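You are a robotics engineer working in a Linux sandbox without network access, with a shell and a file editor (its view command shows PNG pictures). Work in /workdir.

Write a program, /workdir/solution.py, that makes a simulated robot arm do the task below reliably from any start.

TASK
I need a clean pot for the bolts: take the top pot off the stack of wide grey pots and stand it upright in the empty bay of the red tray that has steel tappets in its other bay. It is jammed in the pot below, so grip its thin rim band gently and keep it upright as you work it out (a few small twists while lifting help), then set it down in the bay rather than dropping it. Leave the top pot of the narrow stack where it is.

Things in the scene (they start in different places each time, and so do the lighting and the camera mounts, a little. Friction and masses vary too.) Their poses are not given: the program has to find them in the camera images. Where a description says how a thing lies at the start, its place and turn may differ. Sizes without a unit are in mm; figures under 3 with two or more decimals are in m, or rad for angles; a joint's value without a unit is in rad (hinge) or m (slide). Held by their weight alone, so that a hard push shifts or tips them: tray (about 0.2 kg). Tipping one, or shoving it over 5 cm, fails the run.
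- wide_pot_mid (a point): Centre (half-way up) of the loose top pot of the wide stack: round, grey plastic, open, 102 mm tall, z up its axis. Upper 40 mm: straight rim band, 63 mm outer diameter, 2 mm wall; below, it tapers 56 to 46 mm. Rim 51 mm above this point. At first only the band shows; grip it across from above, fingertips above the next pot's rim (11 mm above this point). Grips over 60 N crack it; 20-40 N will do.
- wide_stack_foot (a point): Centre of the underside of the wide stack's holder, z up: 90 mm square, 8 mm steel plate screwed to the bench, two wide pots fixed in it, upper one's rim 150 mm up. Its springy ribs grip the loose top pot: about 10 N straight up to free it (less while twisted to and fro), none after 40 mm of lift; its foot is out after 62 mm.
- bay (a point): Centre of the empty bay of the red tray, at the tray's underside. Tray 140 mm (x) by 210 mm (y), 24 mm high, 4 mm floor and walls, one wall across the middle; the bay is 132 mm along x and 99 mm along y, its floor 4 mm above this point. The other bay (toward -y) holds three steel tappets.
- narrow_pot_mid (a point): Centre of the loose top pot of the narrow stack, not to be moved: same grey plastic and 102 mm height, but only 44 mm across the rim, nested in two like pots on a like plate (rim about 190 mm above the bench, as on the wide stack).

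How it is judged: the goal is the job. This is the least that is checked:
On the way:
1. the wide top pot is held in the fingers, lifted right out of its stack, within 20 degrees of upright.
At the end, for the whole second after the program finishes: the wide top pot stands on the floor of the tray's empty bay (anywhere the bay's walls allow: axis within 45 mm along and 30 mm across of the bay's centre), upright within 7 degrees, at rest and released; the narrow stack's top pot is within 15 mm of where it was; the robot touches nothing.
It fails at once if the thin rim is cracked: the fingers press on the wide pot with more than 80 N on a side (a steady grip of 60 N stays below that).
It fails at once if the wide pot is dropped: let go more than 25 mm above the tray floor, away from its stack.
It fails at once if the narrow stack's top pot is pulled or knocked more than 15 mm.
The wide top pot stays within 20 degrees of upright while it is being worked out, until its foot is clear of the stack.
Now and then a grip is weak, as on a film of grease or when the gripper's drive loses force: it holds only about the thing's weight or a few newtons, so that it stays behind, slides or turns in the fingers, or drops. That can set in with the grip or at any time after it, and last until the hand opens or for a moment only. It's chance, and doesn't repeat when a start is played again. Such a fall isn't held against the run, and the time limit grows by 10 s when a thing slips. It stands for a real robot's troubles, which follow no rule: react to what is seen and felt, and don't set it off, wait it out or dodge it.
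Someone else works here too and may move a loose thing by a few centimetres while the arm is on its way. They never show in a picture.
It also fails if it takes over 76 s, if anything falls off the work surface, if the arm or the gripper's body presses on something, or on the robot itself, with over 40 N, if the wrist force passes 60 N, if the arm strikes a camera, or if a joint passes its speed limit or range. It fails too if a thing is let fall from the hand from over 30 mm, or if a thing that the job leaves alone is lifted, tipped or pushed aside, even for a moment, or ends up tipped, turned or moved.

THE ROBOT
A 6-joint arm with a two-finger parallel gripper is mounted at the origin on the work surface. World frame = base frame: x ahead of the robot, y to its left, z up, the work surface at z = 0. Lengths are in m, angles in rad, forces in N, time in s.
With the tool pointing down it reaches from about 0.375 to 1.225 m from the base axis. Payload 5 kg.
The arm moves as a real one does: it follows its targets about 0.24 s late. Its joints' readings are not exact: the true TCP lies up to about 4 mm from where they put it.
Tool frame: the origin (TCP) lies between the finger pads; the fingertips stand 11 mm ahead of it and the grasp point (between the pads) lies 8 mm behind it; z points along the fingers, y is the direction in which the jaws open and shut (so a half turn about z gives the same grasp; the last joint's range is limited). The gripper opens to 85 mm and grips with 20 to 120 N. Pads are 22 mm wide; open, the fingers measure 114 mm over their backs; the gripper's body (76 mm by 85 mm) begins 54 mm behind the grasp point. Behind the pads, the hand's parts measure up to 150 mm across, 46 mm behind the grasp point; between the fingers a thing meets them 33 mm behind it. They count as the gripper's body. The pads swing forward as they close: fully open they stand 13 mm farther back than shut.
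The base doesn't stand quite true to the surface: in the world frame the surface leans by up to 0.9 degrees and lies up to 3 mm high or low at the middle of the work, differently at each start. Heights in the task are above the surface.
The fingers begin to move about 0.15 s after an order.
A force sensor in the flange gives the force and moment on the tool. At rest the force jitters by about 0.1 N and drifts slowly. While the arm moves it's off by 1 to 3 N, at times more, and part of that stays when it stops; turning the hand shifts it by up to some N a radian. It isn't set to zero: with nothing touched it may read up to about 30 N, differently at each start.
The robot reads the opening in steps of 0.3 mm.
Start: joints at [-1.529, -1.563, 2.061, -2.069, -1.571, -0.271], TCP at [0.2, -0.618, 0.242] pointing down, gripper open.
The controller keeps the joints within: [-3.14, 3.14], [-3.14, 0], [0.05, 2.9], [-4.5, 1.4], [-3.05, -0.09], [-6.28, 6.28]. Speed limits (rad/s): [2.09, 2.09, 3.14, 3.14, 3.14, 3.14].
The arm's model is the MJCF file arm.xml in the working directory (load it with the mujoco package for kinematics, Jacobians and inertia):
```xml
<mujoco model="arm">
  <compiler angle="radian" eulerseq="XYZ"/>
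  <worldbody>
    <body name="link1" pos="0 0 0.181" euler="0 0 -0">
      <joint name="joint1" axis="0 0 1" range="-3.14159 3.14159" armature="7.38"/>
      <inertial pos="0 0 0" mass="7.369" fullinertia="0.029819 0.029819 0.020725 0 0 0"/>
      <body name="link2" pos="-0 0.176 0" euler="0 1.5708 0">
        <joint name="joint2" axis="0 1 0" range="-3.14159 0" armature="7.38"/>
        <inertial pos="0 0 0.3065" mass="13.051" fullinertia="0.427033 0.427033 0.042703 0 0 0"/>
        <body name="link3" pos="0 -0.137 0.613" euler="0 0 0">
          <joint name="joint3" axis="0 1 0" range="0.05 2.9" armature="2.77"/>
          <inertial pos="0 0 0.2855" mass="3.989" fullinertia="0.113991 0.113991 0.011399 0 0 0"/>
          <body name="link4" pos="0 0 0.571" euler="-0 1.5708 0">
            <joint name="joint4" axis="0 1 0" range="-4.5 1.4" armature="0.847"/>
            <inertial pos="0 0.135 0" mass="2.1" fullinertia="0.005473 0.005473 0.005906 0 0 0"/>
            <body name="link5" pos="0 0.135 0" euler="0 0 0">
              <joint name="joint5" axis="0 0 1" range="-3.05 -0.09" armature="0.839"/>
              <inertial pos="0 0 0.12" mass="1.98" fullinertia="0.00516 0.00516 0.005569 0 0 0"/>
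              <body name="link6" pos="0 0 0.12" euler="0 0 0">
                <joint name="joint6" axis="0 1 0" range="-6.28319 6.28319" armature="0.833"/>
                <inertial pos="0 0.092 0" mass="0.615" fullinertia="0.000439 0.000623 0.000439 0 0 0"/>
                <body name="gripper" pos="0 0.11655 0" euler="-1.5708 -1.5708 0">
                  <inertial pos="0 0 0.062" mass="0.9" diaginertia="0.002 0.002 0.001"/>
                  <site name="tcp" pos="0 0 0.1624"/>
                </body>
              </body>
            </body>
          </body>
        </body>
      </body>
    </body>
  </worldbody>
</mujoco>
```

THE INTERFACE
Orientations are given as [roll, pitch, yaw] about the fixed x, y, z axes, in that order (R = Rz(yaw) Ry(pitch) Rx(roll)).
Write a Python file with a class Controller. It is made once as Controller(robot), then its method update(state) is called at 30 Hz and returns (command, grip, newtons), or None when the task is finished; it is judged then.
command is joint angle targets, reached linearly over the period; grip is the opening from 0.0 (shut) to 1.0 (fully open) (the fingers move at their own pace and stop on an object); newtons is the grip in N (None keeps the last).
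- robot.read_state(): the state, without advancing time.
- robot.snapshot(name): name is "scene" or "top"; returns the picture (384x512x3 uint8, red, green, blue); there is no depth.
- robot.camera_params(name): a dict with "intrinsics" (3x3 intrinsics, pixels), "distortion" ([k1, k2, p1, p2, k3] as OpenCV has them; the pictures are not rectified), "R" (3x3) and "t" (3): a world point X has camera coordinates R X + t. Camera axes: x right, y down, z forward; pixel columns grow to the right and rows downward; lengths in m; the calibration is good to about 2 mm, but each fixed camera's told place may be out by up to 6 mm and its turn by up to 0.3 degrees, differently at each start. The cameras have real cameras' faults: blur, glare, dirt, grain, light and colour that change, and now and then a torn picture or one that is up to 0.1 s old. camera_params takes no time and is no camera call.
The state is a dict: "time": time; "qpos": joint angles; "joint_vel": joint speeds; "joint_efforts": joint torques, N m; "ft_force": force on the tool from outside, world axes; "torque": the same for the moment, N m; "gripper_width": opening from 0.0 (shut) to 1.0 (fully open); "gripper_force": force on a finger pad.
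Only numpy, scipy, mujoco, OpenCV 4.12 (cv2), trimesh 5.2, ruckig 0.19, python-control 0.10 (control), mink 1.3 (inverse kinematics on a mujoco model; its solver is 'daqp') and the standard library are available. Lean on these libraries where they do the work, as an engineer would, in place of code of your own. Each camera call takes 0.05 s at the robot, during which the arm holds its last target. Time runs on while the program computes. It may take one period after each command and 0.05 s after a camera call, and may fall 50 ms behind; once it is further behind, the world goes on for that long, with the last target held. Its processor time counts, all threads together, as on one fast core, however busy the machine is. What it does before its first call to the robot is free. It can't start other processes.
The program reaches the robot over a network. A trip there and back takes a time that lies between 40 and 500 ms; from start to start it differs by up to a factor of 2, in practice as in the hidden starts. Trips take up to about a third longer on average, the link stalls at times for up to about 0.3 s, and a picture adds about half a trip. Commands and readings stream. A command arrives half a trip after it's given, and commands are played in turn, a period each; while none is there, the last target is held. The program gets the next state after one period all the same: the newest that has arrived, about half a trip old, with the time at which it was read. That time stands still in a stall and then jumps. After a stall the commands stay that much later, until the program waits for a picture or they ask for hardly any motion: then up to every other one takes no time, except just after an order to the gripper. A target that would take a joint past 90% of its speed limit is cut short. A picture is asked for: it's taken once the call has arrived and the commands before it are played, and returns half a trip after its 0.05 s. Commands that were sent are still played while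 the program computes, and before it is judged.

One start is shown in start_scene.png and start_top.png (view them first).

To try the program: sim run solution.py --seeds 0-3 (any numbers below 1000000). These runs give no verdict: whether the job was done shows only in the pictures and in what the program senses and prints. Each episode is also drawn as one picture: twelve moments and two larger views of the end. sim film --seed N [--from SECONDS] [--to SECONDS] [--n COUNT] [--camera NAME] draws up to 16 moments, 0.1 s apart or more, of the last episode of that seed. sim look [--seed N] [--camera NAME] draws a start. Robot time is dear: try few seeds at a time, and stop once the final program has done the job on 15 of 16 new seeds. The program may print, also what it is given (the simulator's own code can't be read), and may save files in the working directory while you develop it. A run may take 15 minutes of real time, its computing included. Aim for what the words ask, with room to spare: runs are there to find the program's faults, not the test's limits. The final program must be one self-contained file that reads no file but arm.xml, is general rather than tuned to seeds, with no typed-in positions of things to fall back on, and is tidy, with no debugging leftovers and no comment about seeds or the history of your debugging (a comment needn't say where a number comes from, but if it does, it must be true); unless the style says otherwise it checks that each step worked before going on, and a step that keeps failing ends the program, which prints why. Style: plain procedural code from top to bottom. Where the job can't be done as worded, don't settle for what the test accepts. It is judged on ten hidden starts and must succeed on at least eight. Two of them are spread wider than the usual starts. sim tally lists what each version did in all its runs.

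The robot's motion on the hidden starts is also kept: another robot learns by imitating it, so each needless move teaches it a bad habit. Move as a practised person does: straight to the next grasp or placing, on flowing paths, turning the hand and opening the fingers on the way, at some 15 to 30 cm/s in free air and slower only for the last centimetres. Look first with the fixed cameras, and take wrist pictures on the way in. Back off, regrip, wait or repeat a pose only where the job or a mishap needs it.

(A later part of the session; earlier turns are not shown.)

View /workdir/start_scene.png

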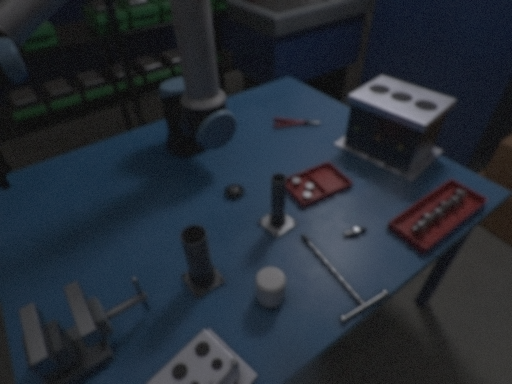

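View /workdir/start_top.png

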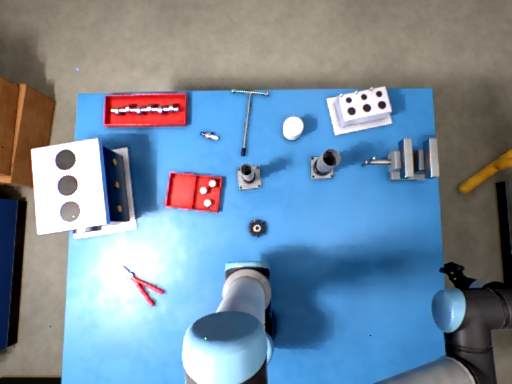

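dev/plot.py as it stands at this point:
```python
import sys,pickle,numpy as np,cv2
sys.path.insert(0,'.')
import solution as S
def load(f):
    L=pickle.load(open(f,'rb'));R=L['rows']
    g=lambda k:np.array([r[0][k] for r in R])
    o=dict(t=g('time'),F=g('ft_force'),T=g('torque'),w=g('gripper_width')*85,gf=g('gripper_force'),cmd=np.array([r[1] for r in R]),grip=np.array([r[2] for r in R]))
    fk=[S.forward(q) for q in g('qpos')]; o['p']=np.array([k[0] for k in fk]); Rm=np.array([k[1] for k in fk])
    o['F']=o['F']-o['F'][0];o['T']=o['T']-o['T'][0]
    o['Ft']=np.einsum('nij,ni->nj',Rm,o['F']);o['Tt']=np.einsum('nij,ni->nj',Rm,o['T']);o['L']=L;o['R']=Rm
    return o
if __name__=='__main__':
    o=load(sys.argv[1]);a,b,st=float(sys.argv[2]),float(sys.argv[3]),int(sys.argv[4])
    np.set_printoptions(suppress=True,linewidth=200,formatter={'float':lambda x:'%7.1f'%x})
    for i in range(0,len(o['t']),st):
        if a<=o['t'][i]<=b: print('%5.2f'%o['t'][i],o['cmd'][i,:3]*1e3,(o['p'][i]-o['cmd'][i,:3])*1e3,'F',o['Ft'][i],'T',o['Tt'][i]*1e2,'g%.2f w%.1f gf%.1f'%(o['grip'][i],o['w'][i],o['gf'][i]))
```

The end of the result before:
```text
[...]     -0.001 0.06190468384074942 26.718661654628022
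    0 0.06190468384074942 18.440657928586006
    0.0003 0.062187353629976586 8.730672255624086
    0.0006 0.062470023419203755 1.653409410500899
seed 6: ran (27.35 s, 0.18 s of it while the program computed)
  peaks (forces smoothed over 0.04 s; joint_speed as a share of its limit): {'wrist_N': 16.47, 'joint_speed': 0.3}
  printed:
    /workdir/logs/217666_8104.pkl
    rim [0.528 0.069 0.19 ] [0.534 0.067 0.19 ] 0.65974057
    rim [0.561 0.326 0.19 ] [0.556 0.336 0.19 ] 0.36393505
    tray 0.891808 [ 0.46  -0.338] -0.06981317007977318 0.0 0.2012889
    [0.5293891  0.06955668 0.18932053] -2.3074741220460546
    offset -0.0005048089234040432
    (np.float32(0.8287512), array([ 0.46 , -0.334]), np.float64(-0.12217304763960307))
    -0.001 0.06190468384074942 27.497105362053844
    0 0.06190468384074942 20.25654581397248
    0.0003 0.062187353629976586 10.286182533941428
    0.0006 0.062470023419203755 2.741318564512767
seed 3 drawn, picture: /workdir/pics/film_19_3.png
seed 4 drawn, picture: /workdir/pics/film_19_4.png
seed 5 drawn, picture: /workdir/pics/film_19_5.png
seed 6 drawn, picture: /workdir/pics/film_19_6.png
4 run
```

```bash
cd /workdir; python dev/plot.py logs/217666_8099.pkl 5 11.5 3; echo;  python dev/plot.py logs/217666_8099.pkl 20.5 24 3; echo; python dev/plot.py logs/217666_8104.pkl 10.8 14 3;echo; python dev/plot.py logs/217666_8104.pkl 22.5 26 3; echo;  python dev/plot.py logs/217666_8102.pkl 21 24 3
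```

View /workdir/pics/film_19_3.png

```text
 5.01 [  550.7  -400.2   171.2] [   -0.0     0.0     0.0] F [   -1.6     0.0    -0.1] T [    0.7    -1.6     2.1] g0.97 w85.1 gf0.0
 5.11 [  550.7  -400.2   171.2] [    0.0    -0.0     0.0] F [   -1.7     0.3    -0.3] T [    0.8    -1.9     2.2] g0.92 w85.1 gf0.0
 5.21 [  550.7  -400.2   171.2] [   -0.0     0.0    -0.0] F [   -1.7     0.0     0.1] T [    0.8    -0.9     2.4] g0.88 w85.1 gf0.0
 5.31 [  550.7  -400.2   171.2] [    0.0     0.0     0.0] F [   -1.4    -0.0     0.0] T [    0.9    -1.9     2.3] g0.83 w84.0 gf0.0
 5.40 [  550.7  -400.2   171.2] [   -0.0    -0.0     0.0] F [   -1.4    -0.0    -0.1] T [    1.1    -1.6     1.8] g0.79 w80.8 gf0.0
 5.50 [  550.7  -400.2   171.2] [   -0.0     0.0    -0.0] F [   -1.6    -0.1     0.3] T [    0.8    -2.1     2.1] g0.74 w76.9 gf0.0
 5.60 [  550.7  -400.2   171.2] [    0.0    -0.0     0.0] F [   -1.4     0.2     0.0] T [    0.3    -1.7     2.0] g0.70 w72.9 gf0.0
 5.70 [  550.7  -400.2   171.2] [   -0.0    -0.0    -0.0] F [   -1.5    -0.1     0.3] T [    0.2    -1.1     2.3] g0.65 w69.3 gf0.0
 5.81 [  550.8  -399.6   171.2] [   -0.1    -0.6     0.0] F [   -3.0   -10.2   -10.2] T [  322.9   -45.3    -1.5] g0.65 w65.0 gf5.3
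 5.91 [  550.9  -398.9   171.2] [    0.2    -0.7     0.3] F [   -6.2   -13.9   -16.1] T [  424.4  -137.4     6.0] g0.65 w61.9 gf18.1
 6.01 [  550.9  -399.2   171.2] [    0.2    -0.6     0.4] F [   -3.1   -10.6   -11.0] T [  337.4   -48.9     9.9] g0.65 w61.9 gf19.3
 6.10 [  550.9  -399.3   171.2] [    0.2    -0.5     0.4] F [   -2.8    -8.6   -10.2] T [  288.8   -42.4     9.1] g0.65 w61.9 gf19.2
 6.21 [  550.8  -399.4   171.2] [    0.3    -0.2     0.5] F [   -1.3    -1.4    -6.3] T [   86.4    -0.4    11.6] g0.65 w61.9 gf20.4
 6.30 [  550.8  -399.4   171.2] [    0.3     0.0     0.5] F [   -1.5    -2.4    -7.1] T [  111.9    -8.6     2.8] g0.65 w61.9 gf20.4
 6.40 [  550.8  -399.4   171.2] [    0.3     0.1     0.5] F [   -1.4    -3.2    -7.3] T [  127.5   -11.6     2.9] g0.65 w61.9 gf20.5
 6.51 [  550.9  -399.1   171.2] [    0.3    -0.2     0.5] F [   -1.7    -3.9    -8.1] T [  146.3   -21.1     2.9] g0.65 w61.9 gf20.5
 6.61 [  550.9  -399.2   171.2] [    0.2    -0.2     0.5] F [   -2.4    -4.0    -7.7] T [  148.5   -29.0     1.7] g0.65 w61.9 gf20.5
 6.71 [  550.9  -399.2   171.2] [    0.2    -0.2     0.5] F [   -2.2    -3.6    -7.7] T [  142.5   -31.8     2.2] g0.65 w61.9 gf20.5
 6.81 [  550.9  -399.1   171.2] [    0.3    -0.2     0.5] F [   -1.8    -3.3    -7.5] T [  117.3   -16.8     2.8] g0.65 w61.9 gf20.5
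 6.91 [  550.9  -399.1   171.2] [    0.3    -0.2     0.5] F [   -1.5    -2.6    -7.2] T [  112.8    -8.8     2.5] g0.65 w61.9 gf20.5
 7.01 [  550.9  -399.1   171.2] [    0.3    -0.2     0.5] F [   -1.5    -2.7    -6.7] T [  111.3    -7.9     2.3] g0.65 w61.9 gf20.5
 7.11 [  550.9  -399.1   171.2] [    0.3    -0.2     0.5] F [   -1.6    -2.6    -6.8] T [  105.8    -7.2     2.6] g0.65 w61.9 gf20.5
 7.19 [  550.9  -399.1   171.2] [    0.3    -0.1     0.5] F [   -1.7    -2.3    -6.6] T [   97.5    -5.6     1.9] g0.65 w61.9 gf20.4
 7.31 [  550.9  -399.1   171.2] [    0.3    -0.1     0.5] F [   -1.4    -1.8    -6.3] T [   93.1    -4.8     1.6] g0.65 w61.9 gf20.4
 7.40 [  550.9  -399.1   171.2] [    0.3    -0.1     0.5] F [   -1.3    -2.1    -6.3] T [   91.6    -4.6     1.5] g0.65 w61.9 gf20.4
 7.50 [  550.9  -399.1   172.0] [    0.3    -0.1    -0.3] F [   -1.3    -2.1    -6.6] T [   91.9    -4.8     1.5] g0.65 w61.9 gf20.4
 7.60 [  550.9  -399.1   174.2] [    0.3    -0.1    -2.5] F [   -1.5    -2.0    -6.7] T [   91.8    -5.2     1.7] g0.65 w61.9 gf20.4
 7.71 [  550.9  -399.1   176.5] [    0.3    -0.1    -4.8] F [   -1.6    -2.1    -6.8] T [   91.4    -4.5     1.9] g0.65 w61.9 gf20.4
 7.81 [  550.9  -399.1   178.7] [    0.3    -0.1    -6.9] F [    0.1    -0.2    -1.0] T [   47.8    44.7    18.8] g0.65 w61.9 gf21.6
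 7.91 [  550.9  -399.1   181.0] [   -0.1     0.3    -8.7] F [    0.3    -1.2     7.6] T [   55.6    50.5    32.5] g0.65 w61.6 gf23.6
 8.01 [  550.9  -399.1   183.2] [   -0.3     0.6   -10.0] F [    2.1    -0.2    13.7] T [   21.0   107.8    22.5] g0.65 w61.6 gf25.0
 8.11 [  550.9  -399.1   185.5] [   -0.4     0.7   -10.6] F [    2.4     0.7    15.3] T [   -7.3   110.8    -1.3] g0.65 w61.6 gf25.6
 8.21 [  550.9  -399.1   187.7] [   -0.4     0.7   -10.7] F [    1.1     1.4    15.3] T [  -20.4    96.4   -20.6] g0.65 w61.6 gf25.8
 8.31 [  550.9  -399.1   190.0] [   -0.4     0.6   -10.7] F [    1.1     1.1    13.1] T [  -28.8    85.4   -26.3] g0.65 w61.6 gf25.9
 8.40 [  550.9  -399.1   192.2] [   -0.4     0.6   -10.8] F [    1.2     2.3    13.7] T [  -38.7    76.8   -19.9] g0.65 w61.6 gf25.8
 8.51 [  550.9  -399.1   194.5] [   -0.4     0.5   -10.7] F [    1.3     1.1    12.9] T [  -19.7    72.2     3.6] g0.65 w61.6 gf26.0
 8.60 [  550.9  -399.1   196.7] [   -0.3     0.5   -10.7] F [    0.8    -0.5    10.2] T [   11.6    59.5    18.1] g0.65 w61.6 gf26.2
 8.71 [  550.9  -399.1   199.0] [   -0.3     0.5   -10.5] F [    0.4    -1.3     9.1] T [   42.8    46.7    23.0] g0.65 w61.6 gf26.4
 8.80 [  550.9  -399.1   201.2] [   -0.3     0.5   -10.8] F [   -0.2    -1.5     8.9] T [   47.6    45.3    18.1] g0.65 w61.6 gf26.4
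 8.91 [  550.9  -399.1   203.5] [   -0.3     0.5   -10.6] F [   -0.2    -1.1     8.5] T [   45.1    43.6     3.4] g0.65 w61.6 gf26.4
 9.01 [  550.9  -399.1   205.7] [   -0.2     0.5   -10.5] F [    0.3    -0.8     6.6] T [   40.4    34.1    -5.4] g0.65 w61.6 gf26.6
 9.11 [  550.9  -399.1   208.0] [   -0.2     0.3   -10.3] F [    0.0    -1.1     5.5] T [   29.9    22.9    -5.8] g0.65 w61.6 gf26.7
 9.21 [  550.9  -399.1   210.2] [   -0.1     0.3   -10.3] F [   -0.9    -0.2     4.3] T [   16.4    14.5    -2.9] g0.65 w61.6 gf26.8
 9.30 [  550.9  -399.1   212.5] [   -0.1     0.2   -10.4] F [   -1.1    -0.4     3.6] T [   19.6     9.8     1.5] g0.65 w61.6 gf26.8
 9.40 [  550.9  -399.1   214.7] [   -0.1     0.2   -10.3] F [   -1.1    -0.5     2.5] T [   36.1     3.8     4.2] g0.65 w61.6 gf27.0
 9.51 [  550.9  -399.1   215.6] [   -0.1     0.2    -8.7] F [   -0.3    -1.3     1.6] T [   55.6     0.0     3.5] g0.65 w61.6 gf27.1
 9.61 [  550.9  -399.1   217.6] [   -0.0     0.2    -8.4] F [   -1.5    -0.9     1.4] T [   47.0    -0.2     2.5] g0.65 w61.6 gf27.1
 9.71 [  550.9  -399.1   224.2] [   -0.0     0.1   -12.7] F [   -1.5    -0.4     1.2] T [   30.9    -0.7     2.5] g0.65 w61.6 gf27.1
 9.81 [  550.9  -399.1   235.9] [   -0.0     0.1   -22.3] F [   -1.2    -0.2     1.4] T [   13.6    -1.2     3.1] g0.65 w61.6 gf27.2
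 9.91 [  550.9  -399.1   250.5] [   -0.0     0.0   -35.4] F [   -1.1     0.2     0.9] T [    0.3    -2.0     3.1] g0.65 w61.6 gf27.2
10.01 [  550.9  -399.1   265.5] [   -0.1     0.1   -47.7] F [   -1.1     0.3     1.9] T [    0.4    -1.2     2.3] g0.65 w61.6 gf27.2
10.11 [  550.9  -399.1   280.5] [   -0.1     0.1   -56.8] F [   -1.3    -0.4     2.3] T [    0.7    -1.5     2.2] g0.65 w61.6 gf27.2
10.20 [  550.9  -398.8   295.3] [   -0.0    -0.2   -62.8] F [   -1.6     0.3     1.5] T [    0.1    -2.2     2.4] g0.65 w61.6 gf27.2
10.31 [  550.6  -395.1   308.2] [    0.4    -4.1   -62.0] F [   -2.1     1.0     1.4] T [    0.6    -2.0     2.1] g0.65 w61.6 gf27.2
10.40 [  549.6  -382.9   316.4] [    1.4   -16.3   -57.4] F [   -1.4    -0.5     1.8] T [    1.3    -1.8     2.8] g0.65 w61.6 gf27.2
10.51 [  547.9  -361.7   319.6] [    3.1   -37.6   -44.7] F [   -1.8    -0.1     0.8] T [   -0.7    -1.4     1.9] g0.65 w61.6 gf27.2
10.60 [  545.8  -335.5   320.0] [    5.2   -63.1   -31.8] F [   -1.0     0.9     1.1] T [   -6.3    -0.2     2.8] g0.65 w61.6 gf27.2
10.71 [  543.7  -308.6   320.0] [    7.0   -85.7   -18.0] F [   -0.2     1.2     0.8] T [  -14.2     2.0     2.4] g0.65 w61.6 gf27.2
10.81 [  541.5  -281.7   320.0] [    8.4  -101.9    -8.8] F [   -1.3     1.0     0.9] T [  -16.2     3.0     2.8] g0.65 w61.6 gf27.2
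10.91 [  539.4  -254.8   320.0] [    9.2  -110.9    -3.7] F [   -0.8     1.7     0.2] T [  -10.5     1.9     2.3] g0.65 w61.6 gf27.2
11.00 [  537.2  -227.8   320.0] [    9.8  -117.0    -1.5] F [    0.5     1.0     1.0] T [   -5.7     0.9     2.7] g0.65 w61.6 gf27.2
11.08 [  535.1  -200.9   320.0] [   10.4  -123.0    -0.5] F [   -1.0    -0.2     2.0] T [   -2.5     0.3     2.4] g0.65 w61.6 gf27.2
11.20 [  532.9  -174.0   320.0] [   10.2  -119.3     0.0] F [   -0.7    -0.7     0.6] T [   -1.4     0.0     2.8] g0.65 w61.6 gf27.2
11.31 [  530.8  -147.1   320.0] [   10.1  -117.4     0.2] F [   -1.1    -1.1     1.8] T [   14.4    -6.8     2.1] g0.65 w61.6 gf27.2
11.41 [  528.6  -120.2   320.0] [   10.3  -121.0     0.2] F [   -0.6    -0.0     1.1] T [   -3.3    -0.4     1.9] g0.65 w61.6 gf27.2

20.50 [  488.4   383.4    96.8] [   -0.0    -0.0     4.7] F [    0.3     0.1     0.6] T [   -0.6    -0.1     0.4] g0.73 w62.2 gf4.3
20.60 [  488.4   383.4    95.6] [   -0.0    -0.0     5.0] F [    0.6    -0.1     0.4] T [    0.4     0.9     0.2] g0.73 w62.2 gf4.3
20.70 [  488.4   383.4    94.4] [   -0.0    -0.0     5.1] F [    0.6     0.3     0.2] T [   -0.0     0.1     0.5] g0.73 w62.2 gf4.3
20.79 [  488.4   383.4    93.2] [   -0.0    -0.0     5.3] F [    0.8    -0.1     0.9] T [   -0.0     0.9     0.7] g0.73 w62.2 gf4.3
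20.90 [  488.4   383.4    92.0] [   -0.0    -0.0     5.2] F [    0.6    -0.3     0.7] T [    0.6     0.6     0.4] g0.73 w62.2 gf4.3
21.00 [  488.4   383.4    90.8] [   -0.0    -0.0     5.2] F [    0.1    -0.3     0.3] T [    0.4     0.5     0.2] g0.73 w62.2 gf4.3
21.10 [  488.4   383.4    89.6] [   -0.0    -0.0     5.2] F [    0.4     0.1     0.1] T [   -0.2     0.7    -0.1] g0.73 w62.2 gf4.3
21.20 [  488.4   383.4    88.4] [   -0.0    -0.0     5.2] F [    0.2    -0.6     0.4] T [    0.5     0.5     0.8] g0.73 w62.2 gf4.3
21.28 [  488.4   383.4    87.2] [   -0.0    -0.0     5.4] F [    0.6     0.2     0.2] T [   -0.0     1.0     0.5] g0.73 w62.2 gf4.3
21.40 [  488.4   383.4    86.0] [   -0.0    -0.0     5.2] F [    0.9    -0.2     0.0] T [    0.4     0.4    -0.1] g0.73 w62.2 gf4.3
21.49 [  488.4   383.4    85.6] [    0.2     0.0     4.7] F [    1.8     1.2    -9.5] T [  -52.6    39.3    -1.3] g0.95 w62.2 gf4.8
21.60 [  488.4   383.4    85.6] [    0.3     0.1     3.7] F [    1.5     2.3    -8.4] T [  -61.6    31.3    -2.1] g0.95 w62.2 gf4.3
21.68 [  488.4   383.4    85.6] [    0.3     0.1     2.7] F [    1.4     1.7    -7.9] T [  -52.2    26.0    -1.4] g0.95 w62.2 gf4.1
21.80 [  488.4   383.4    85.6] [    0.3     0.1     1.4] F [    0.5    -0.8    -1.0] T [    7.0    -1.8    -0.1] g0.95 w62.8 gf0.0
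21.89 [  488.4   383.4    85.6] [    0.0     0.0     0.5] F [    0.4    -0.6     0.1] T [   -0.6     0.1     0.1] g0.95 w74.9 gf0.0
22.00 [  488.4   383.4    85.6] [   -0.0    -0.0     0.2] F [    0.3    -0.4     0.1] T [   -0.0     0.8     0.5] g0.95 w80.8 gf0.0
22.10 [  488.4   383.4    85.6] [   -0.0    -0.0     0.1] F [    0.3    -0.2    -0.2] T [    0.2     0.3    -0.1] g0.95 w80.8 gf0.0
22.20 [  488.4   383.4    85.6] [   -0.0     0.0     0.0] F [    0.0     0.0     0.0] T [    0.4     0.4     0.2] g0.95 w80.8 gf0.0
22.30 [  488.4   383.4    85.7] [   -0.0    -0.0    -0.1] F [    0.4    -0.2     0.1] T [    0.0    -0.0     0.6] g0.95 w80.8 gf0.0
22.39 [  488.4   383.4    87.7] [   -0.0     0.0    -2.1] F [    0.4    -0.2     0.1] T [   -0.1     0.6     0.6] g0.95 w80.8 gf0.0
22.50 [  488.4   383.4    94.3] [   -0.0    -0.0    -8.7] F [    0.3    -0.5     0.1] T [    1.0     0.2     0.0] g0.95 w80.8 gf0.0
22.58 [  488.4   383.4   106.0] [   -0.0     0.0   -20.4] F [    0.4    -0.5    -0.1] T [    0.3     0.4    -0.1] g0.95 w80.8 gf0.0
22.70 [  488.4   383.4   120.6] [   -0.1    -0.0   -34.6] F [    0.2    -0.0     0.0] T [   -0.1     0.5     0.7] g0.95 w80.8 gf0.0
22.80 [  488.4   383.4   135.6] [   -0.1    -0.1   -47.3] F [    0.5    -0.3     1.0] T [    0.5    -0.8     0.5] g0.95 w80.8 gf0.0
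22.90 [  488.4   383.4   149.5] [   -0.1    -0.1   -55.6] F [    0.0     0.3     1.3] T [    0.4    -0.3     0.1] g0.95 w80.8 gf0.0
23.00 [  488.4   383.4   159.7] [   -0.0    -0.0   -56.0] F [    0.8    -0.6     1.8] T [    0.2    -0.7     0.3] g0.95 w80.8 gf0.0
23.09 [  488.4   383.4   164.5] [    0.1     0.0   -49.3] F [    0.2     0.2     1.4] T [   -0.0     0.2     0.0] g0.95 w80.8 gf0.0
23.20 [  488.4   383.4   165.6] [    0.2     0.1   -35.3] F [    0.3    -0.8     0.5] T [    1.0    -0.6     0.7] g0.95 w80.8 gf0.0
23.29 [  488.4   383.4   165.6] [    0.3     0.1   -23.1] F [    0.3    -0.4     0.5] T [    0.5    -0.6     1.1] g0.95 w80.8 gf0.0

10.81 [  529.7    69.9   194.6] [   -0.4     0.2   -12.9] F [    1.9    -3.2    14.1] T [  144.0    94.9   -13.7] g0.65 w61.9 gf26.3
10.91 [  529.7    69.9   196.8] [   -0.4     0.2   -12.9] F [    1.3    -3.2    12.7] T [  159.3    81.9     7.6] g0.65 w61.9 gf26.3
10.99 [  529.7    69.9   199.1] [   -0.3     0.2   -13.2] F [    0.1    -4.0    10.9] T [  162.4    58.1    23.9] g0.65 w61.9 gf26.4
11.12 [  529.7    69.9   201.3] [   -0.2     0.2   -12.5] F [    0.0    -3.9     8.3] T [  150.5    47.2    31.7] g0.65 w61.9 gf26.6
11.21 [  529.7    69.9   203.6] [   -0.2     0.2   -12.7] F [    0.6    -3.5     8.4] T [  144.2    56.5    26.4] g0.65 w61.9 gf26.6
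11.32 [  529.7    69.9   205.8] [   -0.2     0.2   -12.5] F [    0.2    -2.9     8.3] T [  134.6    68.7    14.2] g0.65 w61.9 gf26.7
11.42 [  529.7    69.9   208.1] [   -0.1     0.1   -12.4] F [   -0.1    -2.6     6.0] T [  112.4    62.8     2.6] g0.65 w61.9 gf26.9
11.52 [  529.7    69.9   210.3] [    0.0     0.1   -12.3] F [    0.4    -2.6     4.1] T [  107.9    55.9     1.6] g0.65 w61.9 gf27.1
11.61 [  529.7    69.9   212.6] [    0.0     0.1   -12.4] F [    0.0    -2.8     4.0] T [  110.3    49.0     4.0] g0.65 w61.9 gf27.1
11.72 [  529.7    69.9   214.8] [    0.1     0.1   -12.2] F [    0.0    -2.9     3.2] T [  111.2    38.6     9.3] g0.65 w61.9 gf27.1
11.82 [  529.7    69.9   215.7] [    0.1     0.1   -10.7] F [   -0.1    -1.9     2.4] T [  102.0    30.9    12.0] g0.65 w61.9 gf27.2
11.92 [  529.7    69.9   217.7] [    0.1     0.1   -10.4] F [   -0.1    -1.9     1.2] T [   87.7    23.4    12.7] g0.65 w61.9 gf27.3
12.02 [  529.7    69.9   224.3] [    0.1     0.1   -14.8] F [   -1.2    -0.7     1.1] T [   65.3    24.6    13.1] g0.65 w61.9 gf27.3
12.11 [  529.7    69.9   236.0] [    0.1     0.0   -24.4] F [   -1.0     0.1     1.3] T [   42.7    26.1    10.2] g0.65 w61.9 gf27.4
12.22 [  529.7    69.9   250.6] [    0.1    -0.0   -36.8] F [   -0.9     0.6     0.6] T [   15.9    23.7    11.7] g0.65 w61.9 gf27.4
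12.22 [  529.7    69.9   265.6] [    0.1    -0.0   -51.6] F [   -0.9     0.5     0.5] T [   13.8    22.9    11.1] g0.65 w61.9 gf27.4
12.42 [  529.7    69.9   280.6] [   -0.0     0.0   -62.6] F [   -1.2     0.7     1.2] T [   11.7    18.2    11.2] g0.65 w61.9 gf27.4
12.51 [  529.7    69.6   295.4] [    0.0     0.3   -72.4] F [   -0.9     0.5     0.5] T [    2.7    11.7    10.6] g0.65 w61.9 gf27.5
12.62 [  529.0    65.9   308.3] [    0.8     4.1   -80.0] F [   -0.3     1.7     0.7] T [   -3.6    -0.8    10.3] g0.65 w61.9 gf27.5
12.72 [  526.7    53.8   316.5] [    2.9    16.1   -82.0] F [   -2.4     1.0     1.7] T [   -3.8    -1.6    10.9] g0.65 w61.9 gf27.5
12.81 [  522.8    32.8   319.6] [    6.9    37.1   -75.4] F [   -2.2     1.5     1.1] T [   -5.0    -1.8    10.2] g0.65 w61.9 gf27.5
12.91 [  518.1     7.0   320.0] [   11.8    62.9   -62.7] F [   -1.5     1.4     1.0] T [   -5.1    -2.0     9.7] g0.65 w61.9 gf27.5
13.00 [  513.1   -19.6   320.0] [   16.8    89.4   -49.7] F [   -1.6     1.9     0.9] T [   -4.7    -3.5    11.5] g0.65 w61.9 gf27.5
13.12 [  508.2   -46.1   320.0] [   21.7   115.4   -32.9] F [   -1.6     0.3     0.2] T [    0.3    -5.6    10.9] g0.65 w61.9 gf27.5
13.21 [  503.3   -72.7   320.0] [   26.1   138.9   -20.8] F [   -1.6    -0.7     0.6] T [    6.3   -10.4    10.9] g0.65 w61.9 gf27.5
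13.31 [  498.4   -99.2   320.0] [   29.5   156.6   -10.7] F [   -1.1     0.6     0.4] T [   11.2   -10.7    10.9] g0.65 w61.9 gf27.5
13.40 [  493.4  -125.8   320.0] [   31.8   168.8    -5.0] F [   -2.0     0.1     0.9] T [    7.9   -11.1    11.3] g0.65 w61.9 gf27.5
13.52 [  488.5  -152.3   320.0] [   32.3   170.2    -1.7] F [   -2.6    -0.4     1.5] T [    1.1    -6.4    10.0] g0.65 w61.9 gf27.5
13.62 [  483.6  -178.9   320.0] [   32.8   172.1    -0.6] F [   -1.8     0.1     0.9] T [   -2.4    -3.0     8.0] g0.65 w61.9 gf27.5
13.72 [  478.7  -205.4   320.0] [   33.0   172.9    -0.2] F [   -0.7     0.6     1.1] T [   -0.8    -2.3     8.8] g0.65 w61.9 gf27.5
13.79 [  473.7  -231.9   320.0] [   34.3   179.8    -0.1] F [    0.2     0.5    -0.5] T [   -3.8    -3.3     6.8] g0.65 w61.9 gf27.5
13.91 [  469.1  -256.8   318.7] [   33.3   173.9     1.2] F [   -0.7     0.9     0.3] T [   -2.1    -1.9     5.8] g0.65 w61.9 gf27.5

22.50 [  463.6  -286.6    89.2] [   -0.0     0.0     6.6] F [    0.6    -0.4     0.3] T [    0.5    -1.2    -9.7] g0.74 w62.5 gf2.7
22.61 [  463.6  -286.6    88.0] [   -0.0     0.0     6.5] F [    0.5    -0.6     0.1] T [    0.8    -0.1    -9.2] g0.74 w62.5 gf2.7
22.71 [  463.6  -286.6    86.8] [   -0.0     0.0     6.5] F [   -0.1    -0.6     0.1] T [    0.9    -0.7    -8.1] g0.74 w62.5 gf2.7
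22.81 [  463.6  -286.6    85.6] [   -0.0     0.0     6.5] F [    0.2    -0.8     0.1] T [    0.2    -1.7    -8.3] g0.74 w62.5 gf2.7
22.90 [  463.6  -286.6    84.4] [   -0.0     0.0     6.6] F [    0.1    -0.3    -0.3] T [   -0.3    -1.5    -8.3] g0.74 w62.5 gf2.7
23.01 [  463.6  -286.6    83.2] [   -0.0     0.0     6.5] F [    0.1    -0.4    -0.1] T [   -0.6    -1.4    -9.8] g0.74 w62.5 gf2.7
23.11 [  463.6  -286.6    82.0] [   -0.0     0.0     6.5] F [    0.7    -0.5    -0.4] T [    0.8     0.3    -9.2] g0.74 w62.5 gf2.7
23.21 [  463.6  -286.6    81.6] [    0.2    -0.1     5.9] F [   -0.6    -0.8    -7.6] T [   -3.0   -37.2    -9.3] g0.95 w62.5 gf3.3
23.31 [  463.6  -286.6    81.6] [    0.3    -0.2     4.9] F [   -0.3    -0.6    -6.2] T [   10.1   -27.7   -10.7] g0.95 w62.5 gf3.0
23.41 [  463.6  -286.6    81.6] [    0.3    -0.3     3.8] F [    0.1    -1.1    -7.7] T [   12.8   -14.7   -11.6] g0.95 w62.5 gf3.4
23.51 [  463.6  -286.6    81.6] [    0.4    -0.4     2.6] F [    0.6    -0.6    -8.3] T [   -1.1    -7.5   -12.1] g0.95 w62.5 gf3.8
23.61 [  463.6  -286.6    81.6] [    0.4    -0.4     1.6] F [    0.6    -0.4    -9.4] T [  -11.0    -4.1   -12.0] g0.95 w62.5 gf4.2
23.70 [  463.6  -286.6    81.6] [    0.0    -0.0     0.6] F [    0.6    -0.6    -0.4] T [    0.2    -1.6    -9.2] g0.95 w74.1 gf0.0
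23.81 [  463.6  -286.6    81.6] [   -0.0     0.0     0.2] F [    0.4    -0.3    -0.5] T [    0.3    -0.7    -9.3] g0.95 w80.8 gf0.0
23.88 [  463.6  -286.6    81.6] [   -0.0     0.0     0.1] F [    0.5    -0.5    -0.4] T [    1.6    -0.2    -8.8] g0.95 w80.8 gf0.0
24.00 [  463.6  -286.6    81.7] [    0.0     0.0    -0.1] F [    0.2    -0.7    -0.1] T [    1.2    -0.1    -9.1] g0.95 w80.8 gf0.0
24.10 [  463.6  -286.6    83.7] [   -0.0    -0.0    -2.1] F [    0.5    -0.6    -0.5] T [    1.2     0.1    -9.8] g0.95 w80.8 gf0.0
24.21 [  463.6  -286.6    90.3] [   -0.0     0.0    -8.7] F [    0.8    -0.7    -0.1] T [    1.2     0.3    -9.4] g0.95 w80.8 gf0.0
24.31 [  463.6  -286.6   102.0] [   -0.0    -0.0   -20.4] F [    0.4    -0.8     0.1] T [    0.9     0.1    -9.2] g0.95 w80.8 gf0.0
24.40 [  463.6  -286.6   116.6] [   -0.0     0.0   -35.0] F [    0.5    -1.1    -0.2] T [    1.0     0.3    -8.9] g0.95 w80.8 gf0.0
24.50 [  463.6  -286.6   131.6] [   -0.0     0.0   -49.5] F [    0.9    -0.6     0.2] T [    2.0     1.2    -9.3] g0.95 w80.8 gf0.0
24.61 [  463.6  -286.6   145.5] [   -0.1     0.1   -60.8] F [   -0.2    -0.9     0.5] T [    2.6     1.2    -7.8] g0.95 w80.8 gf0.0
24.71 [  463.6  -286.6   155.7] [   -0.1     0.1   -64.9] F [    0.5     0.3     0.4] T [    1.3     1.1    -9.4] g0.95 w80.8 gf0.0
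24.81 [  463.6  -286.6   160.5] [   -0.0    -0.0   -60.0] F [    0.6     0.6     0.0] T [    2.4     0.7    -9.7] g0.95 w80.8 gf0.0
24.91 [  463.6  -286.6   161.6] [    0.1    -0.1   -48.8] F [    0.2    -1.7     0.6] T [    2.6     0.3    -8.2] g0.95 w80.8 gf0.0
25.01 [  463.6  -286.6   161.6] [    0.2    -0.2   -35.2] F [    0.5     0.3     0.6] T [    2.8     1.2    -8.7] g0.95 w80.8 gf0.0

21.02 [  474.9  -180.7    89.6] [   -0.0     0.0     5.0] F [    0.5    -0.5    -0.5] T [    5.7    -1.8     9.4] g0.74 w62.5 gf1.7
21.12 [  474.9  -180.7    88.4] [   -0.0     0.0     5.0] F [   -0.1    -1.0     0.0] T [    6.3    -1.5    10.3] g0.74 w62.5 gf1.7
21.21 [  474.9  -180.7    87.2] [   -0.0     0.0     5.1] F [    0.6    -1.2    -0.1] T [    7.2    -0.6    10.3] g0.74 w62.5 gf1.7
21.30 [  474.9  -180.7    86.0] [   -0.0     0.0     5.2] F [    0.1    -1.5    -0.2] T [    6.8    -1.8    10.3] g0.74 w62.5 gf1.7
21.42 [  474.9  -180.7    84.8] [   -0.0     0.0     5.0] F [   -0.1    -0.9     0.1] T [    6.4    -4.4     8.6] g0.74 w62.5 gf1.7
21.51 [  474.9  -180.7    83.6] [   -0.0     0.0     5.1] F [    0.2    -0.8     0.3] T [    7.5    -3.6     8.7] g0.74 w62.5 gf1.7
21.61 [  474.9  -180.7    82.4] [   -0.0     0.0     5.1] F [    0.3    -0.7    -0.1] T [    6.0    -2.7     9.2] g0.74 w62.5 gf1.7
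21.70 [  474.9  -180.7    81.2] [   -0.0     0.0     5.2] F [    0.4    -1.0     0.2] T [    6.2    -2.4     9.5] g0.74 w62.5 gf1.7
21.81 [  474.9  -180.7    80.0] [   -0.0     0.0     5.1] F [   -0.3    -1.0     0.1] T [    4.4    -2.7     8.1] g0.74 w62.5 gf1.7
21.90 [  474.9  -180.7    79.2] [    0.1    -0.1     4.9] F [    0.0    -1.7    -2.7] T [   21.9    -0.2     7.7] g0.95 w62.5 gf1.2
22.02 [  474.9  -180.7    79.2] [    0.1    -0.1     3.6] F [    0.2    -1.3    -2.8] T [    5.3    -2.4     8.3] g0.95 w62.5 gf1.2
22.12 [  474.9  -180.7    79.2] [    0.1    -0.1     2.4] F [   -0.1    -0.8    -2.9] T [    2.6    -3.1     6.5] g0.95 w62.5 gf1.3
22.21 [  474.9  -180.7    79.2] [    0.1    -0.1     1.4] F [   -0.0    -1.3    -2.7] T [    4.5    -2.5     7.3] g0.95 w62.5 gf1.4
22.32 [  474.9  -180.7    79.2] [    0.0    -0.0     0.5] F [   -0.4    -0.7    -0.4] T [    5.4    -4.7     7.7] g0.95 w74.1 gf0.0
22.42 [  474.9  -180.7    79.2] [   -0.0     0.0     0.2] F [    0.0    -1.2    -0.5] T [    6.7    -3.5     9.0] g0.95 w80.8 gf0.0
22.50 [  474.9  -180.7    79.2] [   -0.0     0.0     0.1] F [   -0.0    -0.9    -0.8] T [    5.1    -3.1     8.1] g0.95 w80.8 gf0.0
22.62 [  474.9  -180.7    79.2] [   -0.0     0.0     0.0] F [   -0.1    -0.7    -0.5] T [    5.3    -3.6     8.2] g0.95 w80.8 gf0.0
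22.72 [  474.9  -180.7    79.2] [   -0.0     0.0    -0.0] F [    0.0    -1.0    -0.6] T [    5.0    -4.2     8.8] g0.95 w80.8 gf0.0
22.82 [  474.9  -180.7    80.3] [    0.0     0.0    -1.1] F [   -0.0    -0.7    -0.3] T [    6.4    -3.0     8.0] g0.95 w80.8 gf0.0
22.91 [  474.9  -180.7    85.1] [    0.0    -0.0    -5.9] F [   -0.1    -1.0    -0.3] T [    4.9    -3.9     8.5] g0.95 w80.8 gf0.0
23.01 [  474.9  -180.7    95.3] [   -0.0     0.0   -16.1] F [   -0.2    -1.0    -0.3] T [    5.9    -3.9     8.3] g0.95 w80.8 gf0.0
23.11 [  474.9  -180.7   109.2] [   -0.0     0.0   -29.8] F [    0.1    -1.3     0.2] T [    4.4    -3.2     7.9] g0.95 w80.8 gf0.0
23.22 [  474.9  -180.7   124.2] [   -0.1     0.1   -42.9] F [   -0.2    -0.3    -0.1] T [    4.6    -3.5     8.3] g0.95 w80.8 gf0.0
23.31 [  474.9  -180.7   138.8] [   -0.1     0.1   -53.0] F [   -0.3     0.4     1.6] T [   -0.8    -1.5     7.1] g0.95 w80.8 gf0.0
23.42 [  474.9  -180.7   150.5] [   -0.0     0.0   -55.0] F [    0.1    -1.3     1.0] T [    1.4    -0.9     8.5] g0.95 w80.8 gf0.0
23.51 [  474.9  -180.7   157.1] [    0.1    -0.1   -50.4] F [   -0.5    -0.6     0.7] T [    0.5    -0.4     8.8] g0.95 w80.8 gf0.0
23.62 [  474.9  -180.7   159.1] [    0.2    -0.2   -37.6] F [    0.4     0.4     0.8] T [    1.2    -0.7     8.5] g0.95 w80.8 gf0.0
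23.71 [  474.9  -180.7   159.2] [    0.3    -0.3   -25.3] F [   -0.1     0.4     0.9] T [    0.8     0.8     8.6] g0.95 w80.8 gf0.0
```

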